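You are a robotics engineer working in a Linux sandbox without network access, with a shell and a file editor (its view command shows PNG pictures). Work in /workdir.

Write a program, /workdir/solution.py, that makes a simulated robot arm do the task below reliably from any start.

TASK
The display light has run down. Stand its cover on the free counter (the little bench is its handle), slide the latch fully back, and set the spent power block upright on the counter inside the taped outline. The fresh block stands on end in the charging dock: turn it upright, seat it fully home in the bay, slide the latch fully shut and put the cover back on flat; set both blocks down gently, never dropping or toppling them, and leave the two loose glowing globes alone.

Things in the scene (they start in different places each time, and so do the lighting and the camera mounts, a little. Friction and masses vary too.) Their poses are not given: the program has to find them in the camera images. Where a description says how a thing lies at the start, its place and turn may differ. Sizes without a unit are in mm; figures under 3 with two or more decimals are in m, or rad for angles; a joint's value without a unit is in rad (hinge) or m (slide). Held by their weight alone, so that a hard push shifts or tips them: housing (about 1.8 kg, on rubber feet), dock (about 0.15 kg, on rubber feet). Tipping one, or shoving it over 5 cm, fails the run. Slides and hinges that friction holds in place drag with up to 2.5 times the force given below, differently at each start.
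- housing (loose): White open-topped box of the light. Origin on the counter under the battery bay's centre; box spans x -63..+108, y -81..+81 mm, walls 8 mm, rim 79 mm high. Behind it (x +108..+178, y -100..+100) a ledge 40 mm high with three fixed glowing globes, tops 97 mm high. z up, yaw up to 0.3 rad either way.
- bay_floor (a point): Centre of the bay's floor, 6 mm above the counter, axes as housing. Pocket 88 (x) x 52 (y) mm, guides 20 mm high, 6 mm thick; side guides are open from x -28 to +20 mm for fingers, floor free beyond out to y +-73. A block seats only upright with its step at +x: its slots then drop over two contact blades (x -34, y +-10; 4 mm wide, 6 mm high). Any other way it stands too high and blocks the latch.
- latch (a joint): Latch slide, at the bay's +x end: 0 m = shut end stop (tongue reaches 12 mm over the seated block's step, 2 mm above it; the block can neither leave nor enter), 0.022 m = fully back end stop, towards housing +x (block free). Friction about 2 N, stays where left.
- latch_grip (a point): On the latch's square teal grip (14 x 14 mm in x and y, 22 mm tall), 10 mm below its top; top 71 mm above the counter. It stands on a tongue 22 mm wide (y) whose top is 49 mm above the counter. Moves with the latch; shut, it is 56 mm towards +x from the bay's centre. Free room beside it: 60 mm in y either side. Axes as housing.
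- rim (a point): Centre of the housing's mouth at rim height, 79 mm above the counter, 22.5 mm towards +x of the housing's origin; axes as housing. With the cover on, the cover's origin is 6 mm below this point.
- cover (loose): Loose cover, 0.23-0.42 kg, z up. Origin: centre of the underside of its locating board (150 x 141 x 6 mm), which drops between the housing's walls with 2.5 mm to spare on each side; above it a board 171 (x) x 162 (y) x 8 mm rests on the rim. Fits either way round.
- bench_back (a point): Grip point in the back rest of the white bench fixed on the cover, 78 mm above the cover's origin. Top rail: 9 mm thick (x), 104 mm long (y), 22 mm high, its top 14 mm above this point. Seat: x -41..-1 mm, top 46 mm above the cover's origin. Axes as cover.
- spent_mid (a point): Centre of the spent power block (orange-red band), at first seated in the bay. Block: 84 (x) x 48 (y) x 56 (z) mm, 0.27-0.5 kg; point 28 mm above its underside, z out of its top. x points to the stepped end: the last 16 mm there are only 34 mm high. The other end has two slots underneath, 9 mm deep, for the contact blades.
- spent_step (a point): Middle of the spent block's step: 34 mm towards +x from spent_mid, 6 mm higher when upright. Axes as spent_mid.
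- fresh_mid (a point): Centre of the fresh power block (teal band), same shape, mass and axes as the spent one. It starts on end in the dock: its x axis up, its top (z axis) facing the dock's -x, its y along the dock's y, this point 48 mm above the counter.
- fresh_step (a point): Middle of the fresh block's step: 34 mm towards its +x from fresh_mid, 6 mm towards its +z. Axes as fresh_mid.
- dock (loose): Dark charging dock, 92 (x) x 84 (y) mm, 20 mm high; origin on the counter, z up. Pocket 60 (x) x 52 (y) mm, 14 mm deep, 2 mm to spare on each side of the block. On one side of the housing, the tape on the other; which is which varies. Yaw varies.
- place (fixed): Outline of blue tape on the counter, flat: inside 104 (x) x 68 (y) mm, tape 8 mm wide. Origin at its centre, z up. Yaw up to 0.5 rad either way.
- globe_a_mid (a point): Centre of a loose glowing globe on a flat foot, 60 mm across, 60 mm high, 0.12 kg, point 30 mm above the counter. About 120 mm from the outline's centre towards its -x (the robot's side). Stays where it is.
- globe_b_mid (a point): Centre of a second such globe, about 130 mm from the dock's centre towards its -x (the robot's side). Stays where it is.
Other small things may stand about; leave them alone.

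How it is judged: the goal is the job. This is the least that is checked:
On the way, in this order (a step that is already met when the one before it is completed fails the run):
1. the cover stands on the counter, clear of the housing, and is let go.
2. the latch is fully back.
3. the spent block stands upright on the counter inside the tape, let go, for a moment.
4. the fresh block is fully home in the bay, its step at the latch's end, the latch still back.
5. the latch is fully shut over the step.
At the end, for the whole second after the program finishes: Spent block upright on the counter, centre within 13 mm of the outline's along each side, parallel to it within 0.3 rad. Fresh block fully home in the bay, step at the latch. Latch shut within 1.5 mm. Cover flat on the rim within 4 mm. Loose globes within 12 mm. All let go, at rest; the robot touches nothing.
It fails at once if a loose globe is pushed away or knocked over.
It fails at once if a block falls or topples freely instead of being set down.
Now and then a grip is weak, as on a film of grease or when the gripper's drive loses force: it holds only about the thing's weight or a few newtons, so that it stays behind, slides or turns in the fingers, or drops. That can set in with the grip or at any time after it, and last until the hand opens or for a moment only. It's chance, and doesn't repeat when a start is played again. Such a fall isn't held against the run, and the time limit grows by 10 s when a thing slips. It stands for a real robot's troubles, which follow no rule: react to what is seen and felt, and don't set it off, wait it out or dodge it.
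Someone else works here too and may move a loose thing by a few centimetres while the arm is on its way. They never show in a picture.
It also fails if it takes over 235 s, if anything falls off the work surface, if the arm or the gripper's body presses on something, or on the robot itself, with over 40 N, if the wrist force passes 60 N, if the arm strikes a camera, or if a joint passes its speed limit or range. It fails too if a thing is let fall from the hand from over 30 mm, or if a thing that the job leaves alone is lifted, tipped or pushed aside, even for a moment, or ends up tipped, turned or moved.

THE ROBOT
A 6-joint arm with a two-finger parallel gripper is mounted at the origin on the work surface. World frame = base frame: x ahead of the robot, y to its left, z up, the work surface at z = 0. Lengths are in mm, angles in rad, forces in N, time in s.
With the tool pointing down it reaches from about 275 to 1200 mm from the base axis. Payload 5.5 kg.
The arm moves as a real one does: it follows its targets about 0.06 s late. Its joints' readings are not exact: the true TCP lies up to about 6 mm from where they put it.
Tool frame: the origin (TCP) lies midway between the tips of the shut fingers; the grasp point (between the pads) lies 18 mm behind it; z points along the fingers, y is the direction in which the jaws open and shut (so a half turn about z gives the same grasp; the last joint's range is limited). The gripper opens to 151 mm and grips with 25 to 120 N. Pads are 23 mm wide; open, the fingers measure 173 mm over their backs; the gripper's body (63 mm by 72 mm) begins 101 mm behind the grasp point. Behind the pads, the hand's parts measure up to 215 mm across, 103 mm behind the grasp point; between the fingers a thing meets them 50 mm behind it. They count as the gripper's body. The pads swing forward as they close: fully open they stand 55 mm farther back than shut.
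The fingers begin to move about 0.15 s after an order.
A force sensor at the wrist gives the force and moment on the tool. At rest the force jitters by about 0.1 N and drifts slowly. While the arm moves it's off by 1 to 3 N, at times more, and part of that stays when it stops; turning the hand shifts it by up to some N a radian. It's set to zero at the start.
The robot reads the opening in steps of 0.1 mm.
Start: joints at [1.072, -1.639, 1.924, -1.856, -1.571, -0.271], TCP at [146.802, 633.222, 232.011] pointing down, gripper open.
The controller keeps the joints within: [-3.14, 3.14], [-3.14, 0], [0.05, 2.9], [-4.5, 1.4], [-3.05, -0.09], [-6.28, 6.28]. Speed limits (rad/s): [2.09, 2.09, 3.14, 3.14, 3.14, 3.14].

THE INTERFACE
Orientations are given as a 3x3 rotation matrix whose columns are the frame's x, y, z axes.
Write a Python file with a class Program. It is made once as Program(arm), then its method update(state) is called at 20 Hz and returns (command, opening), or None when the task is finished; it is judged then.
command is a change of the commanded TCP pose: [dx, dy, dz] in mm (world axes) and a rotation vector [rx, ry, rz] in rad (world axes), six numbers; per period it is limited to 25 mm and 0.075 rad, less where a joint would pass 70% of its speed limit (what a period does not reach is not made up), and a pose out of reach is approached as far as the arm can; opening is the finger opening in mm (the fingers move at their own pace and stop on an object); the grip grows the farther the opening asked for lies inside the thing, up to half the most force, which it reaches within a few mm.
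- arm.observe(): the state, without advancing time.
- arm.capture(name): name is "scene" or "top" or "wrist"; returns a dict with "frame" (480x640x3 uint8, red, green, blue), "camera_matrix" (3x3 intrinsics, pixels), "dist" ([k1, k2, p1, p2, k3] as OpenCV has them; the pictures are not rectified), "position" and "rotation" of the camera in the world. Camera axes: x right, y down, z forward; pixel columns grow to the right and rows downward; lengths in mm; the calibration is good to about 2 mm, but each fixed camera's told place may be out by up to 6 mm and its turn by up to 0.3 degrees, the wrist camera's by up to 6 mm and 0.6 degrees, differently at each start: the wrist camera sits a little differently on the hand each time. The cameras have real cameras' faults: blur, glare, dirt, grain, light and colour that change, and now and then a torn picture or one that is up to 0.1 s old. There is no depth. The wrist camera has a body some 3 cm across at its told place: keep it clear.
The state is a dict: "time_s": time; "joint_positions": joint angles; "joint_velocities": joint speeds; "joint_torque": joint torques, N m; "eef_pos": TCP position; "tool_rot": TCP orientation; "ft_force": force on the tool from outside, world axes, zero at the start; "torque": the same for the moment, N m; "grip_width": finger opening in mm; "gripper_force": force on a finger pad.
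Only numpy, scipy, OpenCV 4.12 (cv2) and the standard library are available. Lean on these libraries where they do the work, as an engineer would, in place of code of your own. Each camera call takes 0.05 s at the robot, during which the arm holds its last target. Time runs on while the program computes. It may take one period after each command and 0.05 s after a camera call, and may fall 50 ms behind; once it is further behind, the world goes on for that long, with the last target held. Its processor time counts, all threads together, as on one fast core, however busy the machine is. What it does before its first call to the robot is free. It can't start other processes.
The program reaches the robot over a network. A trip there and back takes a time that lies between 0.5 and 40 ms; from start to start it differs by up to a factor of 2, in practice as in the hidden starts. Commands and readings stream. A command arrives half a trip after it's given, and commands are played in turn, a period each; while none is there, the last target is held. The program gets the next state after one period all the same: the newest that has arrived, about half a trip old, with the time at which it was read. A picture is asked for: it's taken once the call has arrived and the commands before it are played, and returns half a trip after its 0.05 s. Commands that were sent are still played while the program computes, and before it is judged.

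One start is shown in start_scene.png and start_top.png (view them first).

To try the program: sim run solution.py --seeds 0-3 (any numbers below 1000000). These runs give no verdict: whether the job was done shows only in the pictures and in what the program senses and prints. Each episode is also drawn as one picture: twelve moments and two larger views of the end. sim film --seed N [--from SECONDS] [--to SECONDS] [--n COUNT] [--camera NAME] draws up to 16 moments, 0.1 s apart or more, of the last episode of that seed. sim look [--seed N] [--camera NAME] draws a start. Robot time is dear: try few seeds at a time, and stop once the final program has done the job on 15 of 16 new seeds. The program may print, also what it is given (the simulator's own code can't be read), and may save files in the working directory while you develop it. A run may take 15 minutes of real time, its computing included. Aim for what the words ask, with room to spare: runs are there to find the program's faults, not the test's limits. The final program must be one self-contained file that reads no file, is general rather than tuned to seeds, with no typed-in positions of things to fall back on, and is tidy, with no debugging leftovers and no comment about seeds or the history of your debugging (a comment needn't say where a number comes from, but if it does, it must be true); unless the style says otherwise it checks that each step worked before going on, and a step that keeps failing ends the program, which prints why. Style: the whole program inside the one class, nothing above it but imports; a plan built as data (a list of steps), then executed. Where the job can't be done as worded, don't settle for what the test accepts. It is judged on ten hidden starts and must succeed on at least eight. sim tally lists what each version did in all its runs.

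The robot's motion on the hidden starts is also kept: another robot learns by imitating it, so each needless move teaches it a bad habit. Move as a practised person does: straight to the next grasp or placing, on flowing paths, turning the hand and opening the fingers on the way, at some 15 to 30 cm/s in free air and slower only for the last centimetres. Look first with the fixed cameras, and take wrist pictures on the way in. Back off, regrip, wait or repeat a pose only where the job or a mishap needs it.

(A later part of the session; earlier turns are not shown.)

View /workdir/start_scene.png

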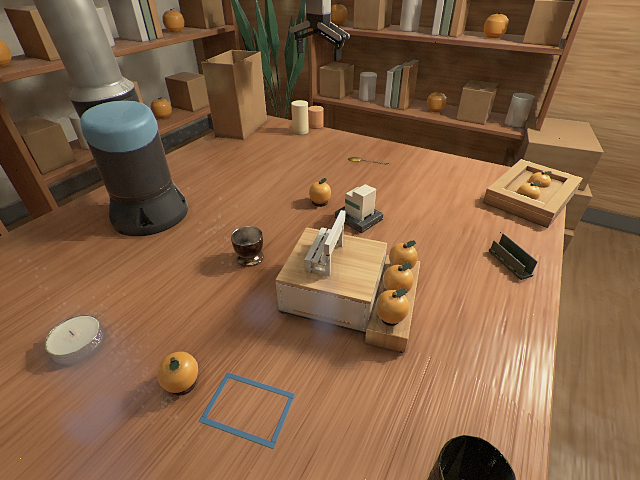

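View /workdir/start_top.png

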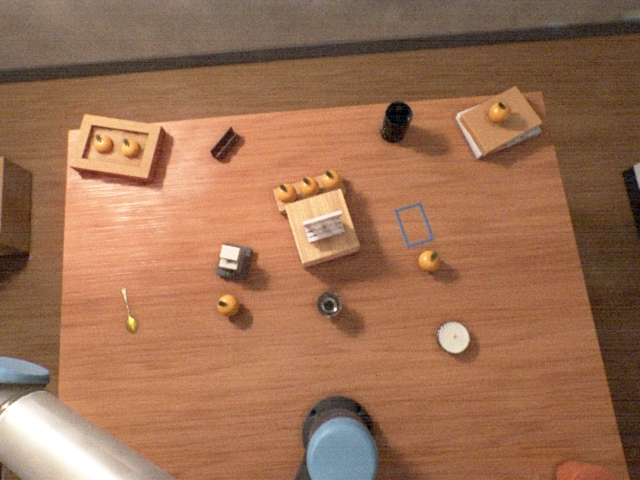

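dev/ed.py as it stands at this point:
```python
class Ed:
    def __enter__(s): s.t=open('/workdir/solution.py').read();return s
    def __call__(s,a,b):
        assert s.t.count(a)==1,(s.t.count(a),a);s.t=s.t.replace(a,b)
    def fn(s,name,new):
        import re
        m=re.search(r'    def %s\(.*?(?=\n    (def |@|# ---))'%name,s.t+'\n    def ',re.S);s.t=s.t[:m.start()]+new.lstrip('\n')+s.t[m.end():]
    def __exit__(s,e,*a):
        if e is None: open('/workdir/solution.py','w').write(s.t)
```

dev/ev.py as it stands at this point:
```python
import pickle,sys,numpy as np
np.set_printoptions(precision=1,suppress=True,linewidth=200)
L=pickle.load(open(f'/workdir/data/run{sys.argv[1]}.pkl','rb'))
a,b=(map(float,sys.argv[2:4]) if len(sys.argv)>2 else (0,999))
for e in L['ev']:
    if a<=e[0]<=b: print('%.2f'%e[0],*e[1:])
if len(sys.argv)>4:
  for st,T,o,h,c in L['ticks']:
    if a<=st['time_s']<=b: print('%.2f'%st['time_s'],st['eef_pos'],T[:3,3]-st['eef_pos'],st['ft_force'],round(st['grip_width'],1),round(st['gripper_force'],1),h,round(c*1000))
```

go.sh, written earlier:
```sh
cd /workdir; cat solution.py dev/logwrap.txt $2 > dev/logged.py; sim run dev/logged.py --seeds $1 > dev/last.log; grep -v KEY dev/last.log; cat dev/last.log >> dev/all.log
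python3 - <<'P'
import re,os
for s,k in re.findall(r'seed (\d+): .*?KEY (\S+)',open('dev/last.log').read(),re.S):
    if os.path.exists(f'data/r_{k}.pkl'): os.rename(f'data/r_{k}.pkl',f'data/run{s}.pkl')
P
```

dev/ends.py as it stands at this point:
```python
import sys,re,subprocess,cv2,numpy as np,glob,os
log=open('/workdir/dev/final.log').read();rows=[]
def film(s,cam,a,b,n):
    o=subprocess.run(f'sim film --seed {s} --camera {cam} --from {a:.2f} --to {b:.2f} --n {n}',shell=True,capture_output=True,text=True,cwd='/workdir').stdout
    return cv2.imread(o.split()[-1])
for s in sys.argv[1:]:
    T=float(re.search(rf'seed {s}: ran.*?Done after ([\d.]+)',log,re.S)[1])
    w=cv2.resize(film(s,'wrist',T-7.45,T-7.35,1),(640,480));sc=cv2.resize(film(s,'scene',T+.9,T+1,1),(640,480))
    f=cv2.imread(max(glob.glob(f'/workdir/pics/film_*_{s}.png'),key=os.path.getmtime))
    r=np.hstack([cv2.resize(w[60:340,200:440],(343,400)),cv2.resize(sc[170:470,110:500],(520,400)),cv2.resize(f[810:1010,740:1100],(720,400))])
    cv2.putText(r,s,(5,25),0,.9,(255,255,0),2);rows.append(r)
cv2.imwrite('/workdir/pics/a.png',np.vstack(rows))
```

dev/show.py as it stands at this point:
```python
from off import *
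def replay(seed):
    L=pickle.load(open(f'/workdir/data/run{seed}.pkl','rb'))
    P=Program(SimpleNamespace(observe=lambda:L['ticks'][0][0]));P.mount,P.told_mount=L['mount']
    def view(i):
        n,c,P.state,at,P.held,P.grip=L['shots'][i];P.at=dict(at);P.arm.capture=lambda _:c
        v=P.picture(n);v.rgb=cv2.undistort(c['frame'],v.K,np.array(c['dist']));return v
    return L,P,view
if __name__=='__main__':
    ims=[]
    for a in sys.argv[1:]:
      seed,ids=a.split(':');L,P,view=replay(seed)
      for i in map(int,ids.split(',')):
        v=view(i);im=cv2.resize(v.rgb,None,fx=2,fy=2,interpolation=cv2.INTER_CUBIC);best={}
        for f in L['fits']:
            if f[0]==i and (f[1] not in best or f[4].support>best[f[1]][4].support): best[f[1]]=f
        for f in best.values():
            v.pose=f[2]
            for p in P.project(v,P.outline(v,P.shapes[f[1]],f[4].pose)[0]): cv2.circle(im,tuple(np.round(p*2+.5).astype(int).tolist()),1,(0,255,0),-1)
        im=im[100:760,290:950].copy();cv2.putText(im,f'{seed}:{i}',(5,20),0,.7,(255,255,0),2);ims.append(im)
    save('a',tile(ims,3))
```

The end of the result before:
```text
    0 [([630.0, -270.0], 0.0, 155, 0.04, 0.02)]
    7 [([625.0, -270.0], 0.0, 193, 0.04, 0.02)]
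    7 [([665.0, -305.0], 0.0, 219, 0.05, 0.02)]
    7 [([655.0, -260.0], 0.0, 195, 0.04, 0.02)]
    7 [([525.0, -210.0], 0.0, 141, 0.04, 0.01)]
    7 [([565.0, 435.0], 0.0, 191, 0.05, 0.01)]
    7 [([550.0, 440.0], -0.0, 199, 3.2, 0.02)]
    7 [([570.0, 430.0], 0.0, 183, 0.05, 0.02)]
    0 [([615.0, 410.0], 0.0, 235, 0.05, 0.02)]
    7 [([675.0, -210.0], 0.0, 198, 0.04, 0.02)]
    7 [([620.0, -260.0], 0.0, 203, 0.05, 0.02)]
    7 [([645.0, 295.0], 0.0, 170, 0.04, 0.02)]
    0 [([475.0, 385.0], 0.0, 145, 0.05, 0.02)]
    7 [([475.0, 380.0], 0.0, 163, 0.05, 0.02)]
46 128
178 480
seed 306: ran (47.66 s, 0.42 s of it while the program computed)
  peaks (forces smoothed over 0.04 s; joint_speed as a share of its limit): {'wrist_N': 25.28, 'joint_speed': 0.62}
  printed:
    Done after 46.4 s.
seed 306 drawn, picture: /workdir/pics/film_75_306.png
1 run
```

```bash
cd /workdir; cp solution.py dev/v_final4.py; sim run solution.py --seeds 400-403 | tee dev/final.log | grep -v -e drawn -e printed; sim tally | tail -1
python3 - <<'E'
s=open('dev/ends.py').read()
s=s.replace("return cv2.imread(o.split()[-1])","im=cv2.imread(o.split()[-1]);return im[:,:im.shape[0]*4//3]")
s=s.replace("sc[170:470,110:500]","sc[170:470,120:510]")
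open('dev/ends.py','w').write(s)
E
python3 dev/ends.py 400 401 402 403
```

View /workdir/pics/a.png

```text
seed 400: ran (64.24 s, 5.24 s of it while the program computed)
  peaks (forces smoothed over 0.04 s; joint_speed as a share of its limit): {'wrist_N': 32.65, 'joint_speed': 0.51}
    25.5 s, seat the fresh block in the bay: it slid in the fingers and was put back
    39.6 s, seat the fresh block in the bay: the hand ran into something
    Done after 62.9 s.
seed 401: ran (42.32 s, 0.4 s of it while the program computed)
  peaks (forces smoothed over 0.04 s; joint_speed as a share of its limit): {'wrist_N': 24.74, 'joint_speed': 0.61}
    33.7 s, put the cover back: it slipped out of the fingers
    Done after 41.0 s.
seed 402: ran (39.37 s, 0.47 s of it while the program computed)
  peaks (forces smoothed over 0.04 s; joint_speed as a share of its limit): {'wrist_N': 26.53, 'joint_speed': 0.62}
    Done after 38.1 s.
seed 403: ran (39.48 s, 0.47 s of it while the program computed)
  peaks (forces smoothed over 0.04 s; joint_speed as a share of its limit): {'wrist_N': 24.07, 'joint_speed': 0.54}
    Done after 38.2 s.
4 run
version 30, solution.py as it stands: 5 runs, on seeds 306,400-403; peak wrist force 33 N, highest fall 0 mm, largest shift of a thing to be left alone 2 mm
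```

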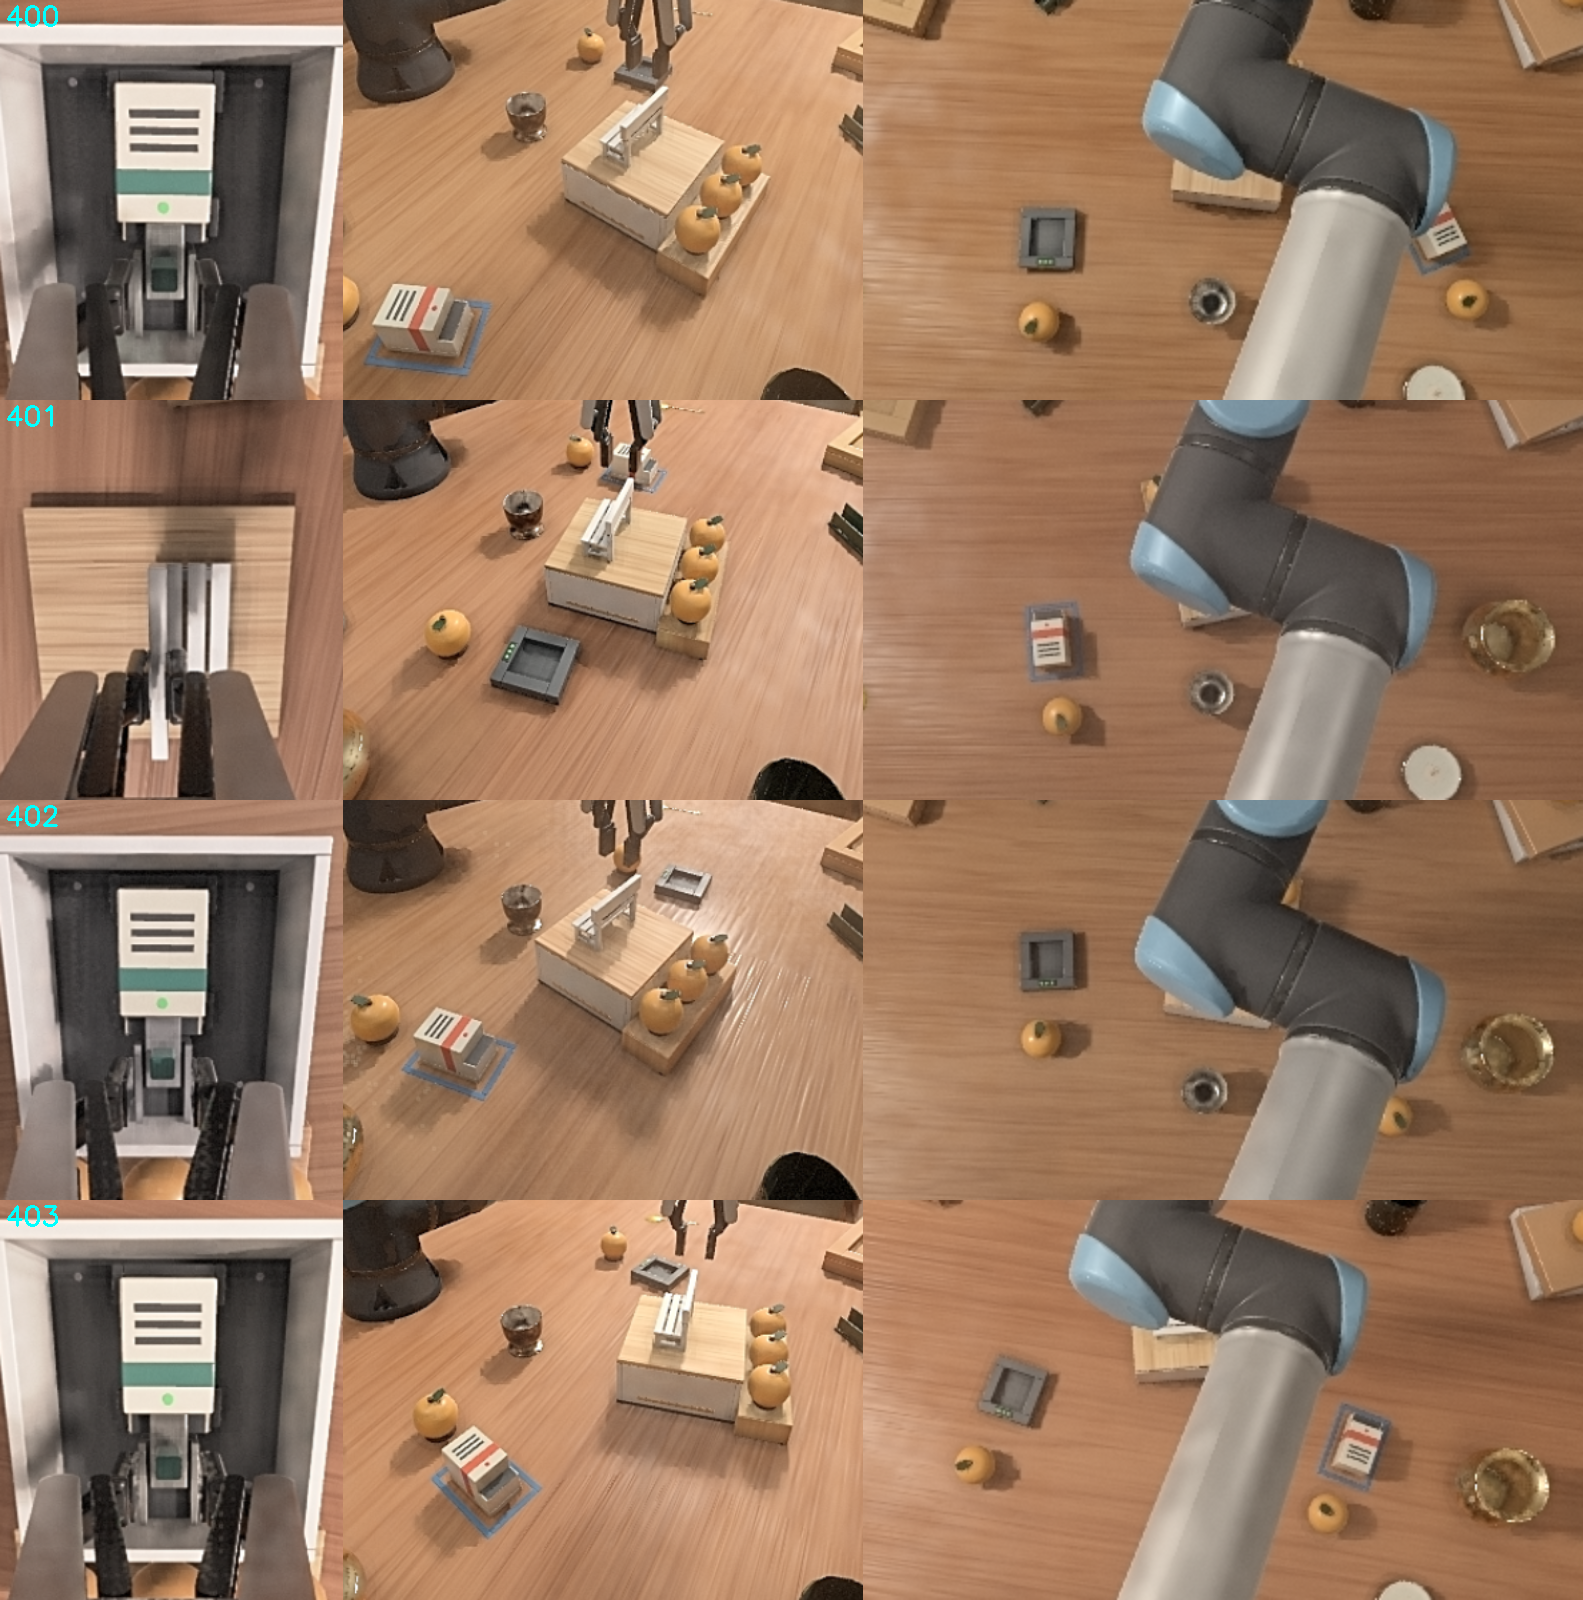

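```bash
cd /workdir; sim film --seed 400 --camera wrist --from 21.5 --to 44 --n 16; cp $(ls -t pics/part_*_400.png | head -1) pics/a.png; sim film --seed 400 --camera scene --from 38.8 --to 40.3 --n 4; cp $(ls -t pics/part_*_400.png | head -1) pics/b.png
```

View /workdir/pics/a.png

View /workdir/pics/b.png

```text
picture: /workdir/pics/part_30_400.png
picture: /workdir/pics/part_31_400.png
```

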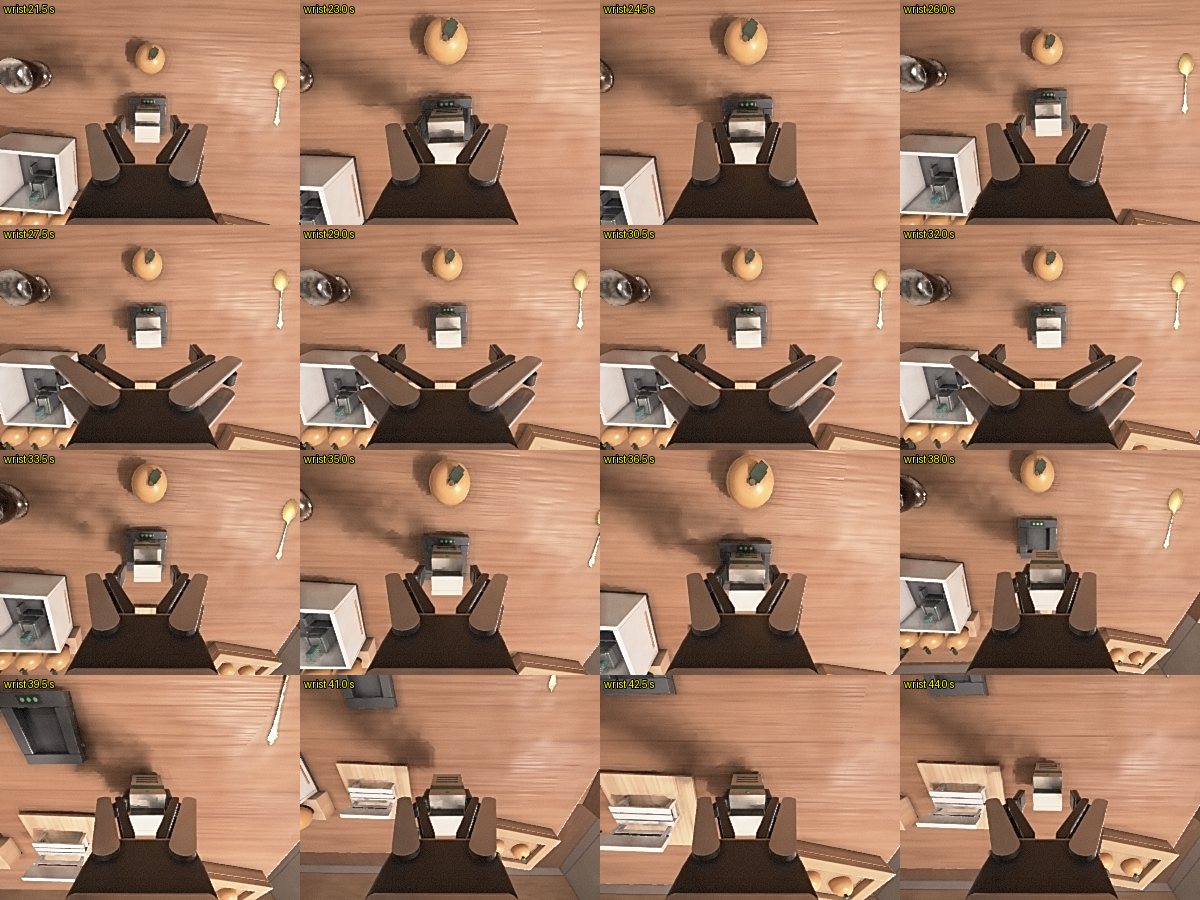

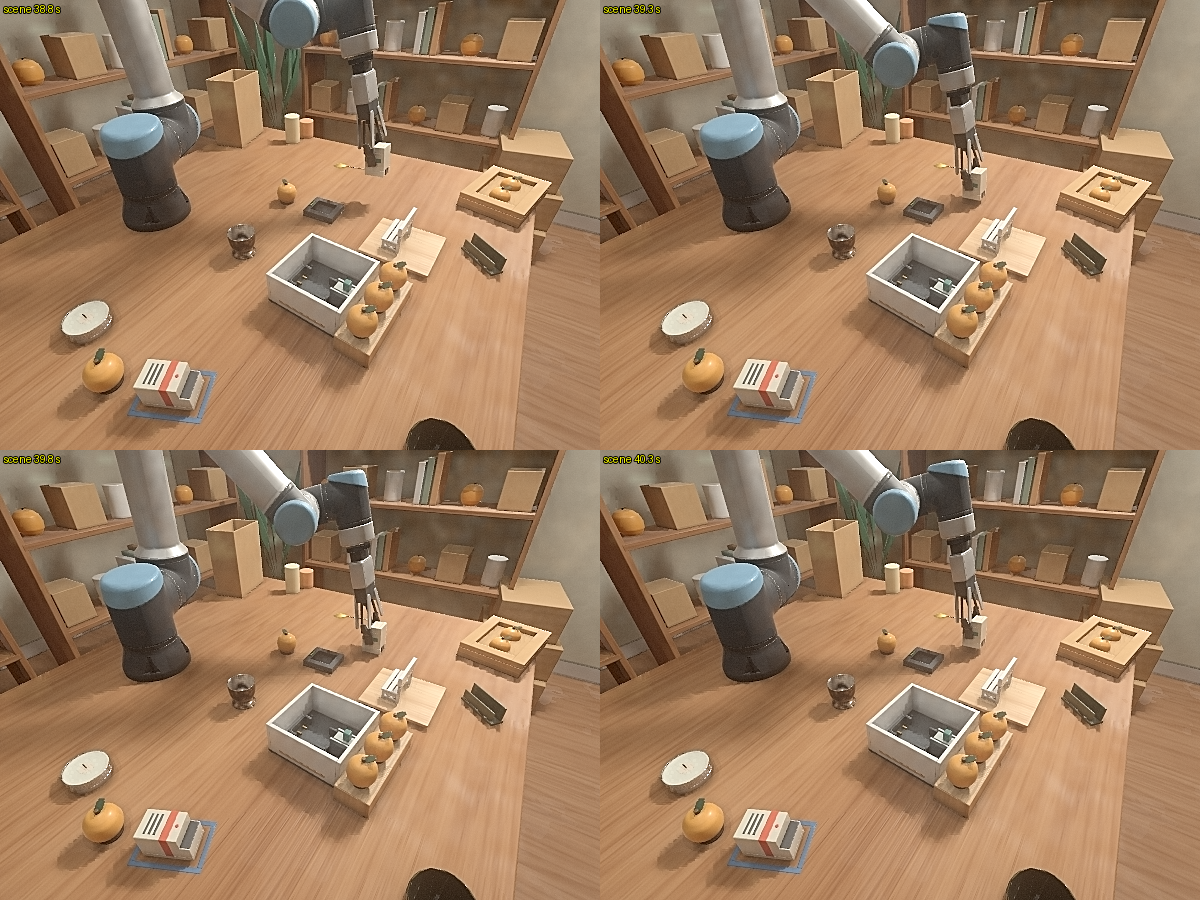

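```bash
cd /workdir/dev && python3 - <<'E'
from ed import Ed
with Ed() as e:
    e('''        """Finds a thing that has slipped: where it was last, or else from above, however it lies."""
        last = self.at[name]
        fit = self.fit(self.picture("wrist"), self.shapes[name], last, self.ASKEW, self.others(name))
''','''        """Finds a thing that has slipped: where it was picked or last seen, or else from above, however it lies."""
        last, origin, self.origin = self.at[name], self.origin, None
        for _ in range(2):          # one picture may be torn
            view = self.picture("wrist")
            fit = self.fit(view, self.shapes[name], last, self.ASKEW, self.others(name))
            if origin is not None and norm((last - origin)[:2, 3]) < 35:
                stayed = self.fit(view, self.shapes[name], origin, self.PLANAR, self.others(name))
                if stayed.agree > max(0.5, fit.agree - 0.15):
                    self.at[name] = stayed.pose
                    return
''')
    e('''        self.lost, self.faded, self.regrip = None, False, False
''','''        self.origin, self.lost, self.faded, self.regrip = self.at[name], None, False, False
''')
    e('''        self.faded = False              # whether''','''        self.origin = None              # where the last thing was picked up
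        self.faded = False              # whether''')
open('inj5.txt','w').write('''
Base2=Program
class Program(Base2):
    n=0
    def lift(s):
        s.n+=s.held=='fresh'
        if s.held=='fresh' and s.n%2: yield from s.release(49.5,48.5)
        yield from super().lift()
    def find_again(s,name):
        n=len(s.L['fits']);yield from super().find_again(name);print('AGAIN',name,[round(float(f[4].agree),2) for f in s.L['fits'][n:n+6]])
''')
E
sh go.sh 400 dev/inj5.txt; python3 ev.py 400 20 45 | cut -c1-140 | grep -v scene
```

```text
seed 400: ran (82.35 s, 14.95 s of it while the program computed)
  peaks (forces smoothed over 0.04 s; joint_speed as a share of its limit): {'wrist_N': 26.21, 'joint_speed': 0.51}
  printed:
    25.3 s, seat the fresh block in the bay: it slid in the fingers and was put back
    AGAIN fresh [0.56, 0.39, 0.58, 0.35, 0.58, 0.37]
    40.1 s, seat the fresh block in the bay: it slid in the fingers and was put back
    AGAIN fresh [0.45, 0.5]
    49.1 s, seat the fresh block in the bay: it slid in the fingers and was put back
    AGAIN fresh [0.39, 0.44, 0.37, 0.43, 0.68, 0.74]
    60.0 s, seat the fresh block in the bay: it slid in the fingers and was put back
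    AGAIN fresh [0.48, 0.47, 0.48, 0.43, 0.67, 0.43]
    73.8 s, seat the fresh block in the bay: it slid in the fingers and was put back
    AGAIN fresh [0.51, 0.57]
    80.8 s, seat the fresh block in the bay: it has turned too far in the fingers
    Giving up: could not seat the fresh block in the bay in 6 tries.
seed 400 drawn, picture: /workdir/pics/film_80_400.png
1 run
20.57 see dock #25 [431.2 246.2   5.1] d [ 0.2 -2.8 -0.1] [0. 0. 1.] [0.4, 0.4, 0.37, 0.38, 0.3, 0.38, 0.26, 0.3, 0.23, 0.4, 0.37, 0.39, 0.3
20.57 see fresh #26 [406.2 246.1  53.1] d [-25.   -0.1   0. ] [0.  0.  1.2] [0.33, 0.33, 0.37, 0.32, 0.41, 0.4, 0.35, 0.34, 0.27, 0.43, 0.32
21.13 see fresh #27 [406.2 247.   53.1] d [-0.1  0.9  0. ] [ 0.  0. -0.] [0.54, 0.32, 0.39, 0.38, 0.35, 0.35, 0.25, 0.33, 0.22, 0.37] v 95
21.55 see fresh #30 [426.8 246.5  53.1] d [20.6 -0.5  0. ] [ 0.   0.  -8.5] [0.36, 0.35, 0.36, 0.33, 0.34, 0.3, 0.31, 0.27, 0.19, 0.37, 0.33
21.93 see dock #31 [428.9 246.6   5.1] d [-2.4  0.4 -0. ] [ 0.   0.  -1.6] [0.45, 0.48, 0.48, 0.45, 0.47, 0.48, 0.31, 0.29, 0.27, 0.49] v 11
21.93 see fresh #32 [429.4 246.9  53.1] d [ 5.1 -0.1  0. ] [0.  0.  5.6] [0.44, 0.47, 0.4, 0.41, 0.46, 0.36, 0.4, 0.28, 0.3, 0.47, 0.46, 0.4
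22.25 see dock #35 [430.4 246.3   5.1] d [ 1.5 -0.2 -0. ] [0.  0.  1.1] [0.38, 0.41, 0.38, 0.39, 0.39, 0.23, 0.4, 0.21, 0.23, 0.38, 0.39, 0.
22.25 see fresh #36 [430.4 247.   53.1] d [-0.5  0.3  0. ] [0.  0.  4.6] [0.35, 0.43, 0.35, 0.38, 0.39, 0.35, 0.36, 0.26, 0.17, 0.41, 0.37, 
22.72 see dock #37 [430.1 246.8   5.1] d [-0.3  0.5  0.1] [0.  0.  0.7] [0.54, 0.54, 0.51, 0.52, 0.5, 0.48, 0.36, 0.25, 0.29, 0.54] v 73
22.72 see fresh #37 [430.1 247.2  53.1] d [-0.1 -0.3  0. ] [ 0.   0.  -0.5] [0.46, 0.5, 0.46, 0.47, 0.46, 0.48, 0.43, 0.25, 0.3, 0.47] v 73
23.93 CLOSED 46.894999999999996 60 [-3.9 -3.4 10.5]
24.38 grip fresh #38 [-13.7  -0.   13.8] [   0.  -109.7    0. ] [0.34, 0.47, 0.41, 0.7, 0.38]
24.68 grip fresh #39 [10.2 -0.  20.3] [-0.  99.2  0. ] [0.21, 0.45, 0.42, 0.51, 0.21]
32.08 see fresh #45 [435.2 247.6  58.4] d [2.2 0.2 0. ] [-0.  -0.   0.3] [0.54, 0.54, 0.53, 0.52, 0.53, 0.56, 0.51, 0.55, 0.31, 0.51] v 144
32.53 see fresh #46 [433.4 247.5  58.4] d [-1.8 -0.1 -0. ] [0.  0.  0.6] [0.51, 0.53, 0.54, 0.41, 0.26, 0.4, 0.32, 0.55, 0.38, 0.52] v 64
36.54 CLOSED 46.782 61 [-2.5 -1.9  6.5]
36.79 grip fresh #47 [17.3  0.  16.9] [  0.  -21.9   0. ] [0.4, 0.54, 0.69, 0.52, 0.4]
37.11 grip fresh #48 [0. 0. 0.] [0. 0. 0.] [0.65, 0.58, 0.49, 0.43, 0.63]
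39.33 relax [427.3 247.4  34.2] [-9.2 -1.9 14.9]
39.38 SET 0.3 [-14.4  -2.9  22.1]
41.25 see fresh #51 [433.2 248.1  58.4] d [ 0.1  0.2 -0. ] [0.  0.  0.4] [0.51, 0.31, 0.51, 0.51, 0.29, 0.27, 0.43, 0.39, 0.42, 0.53] v 135
41.81 see fresh #52 [433.  248.1  58.4] d [-0.3 -0.   0. ] [-0.  -0.  -0.2] [0.65, 0.65, 0.66] v 66
```

```bash
cd /workdir/dev && sed -i 's/im=im\[100:760,290:950\].copy()/im=cv2.resize(im[300:660,450:810],(650,650),interpolation=cv2.INTER_CUBIC)/' show.py; python3 show.py 400:25,26,37,38,39,41
```

View /workdir/pics/a.png

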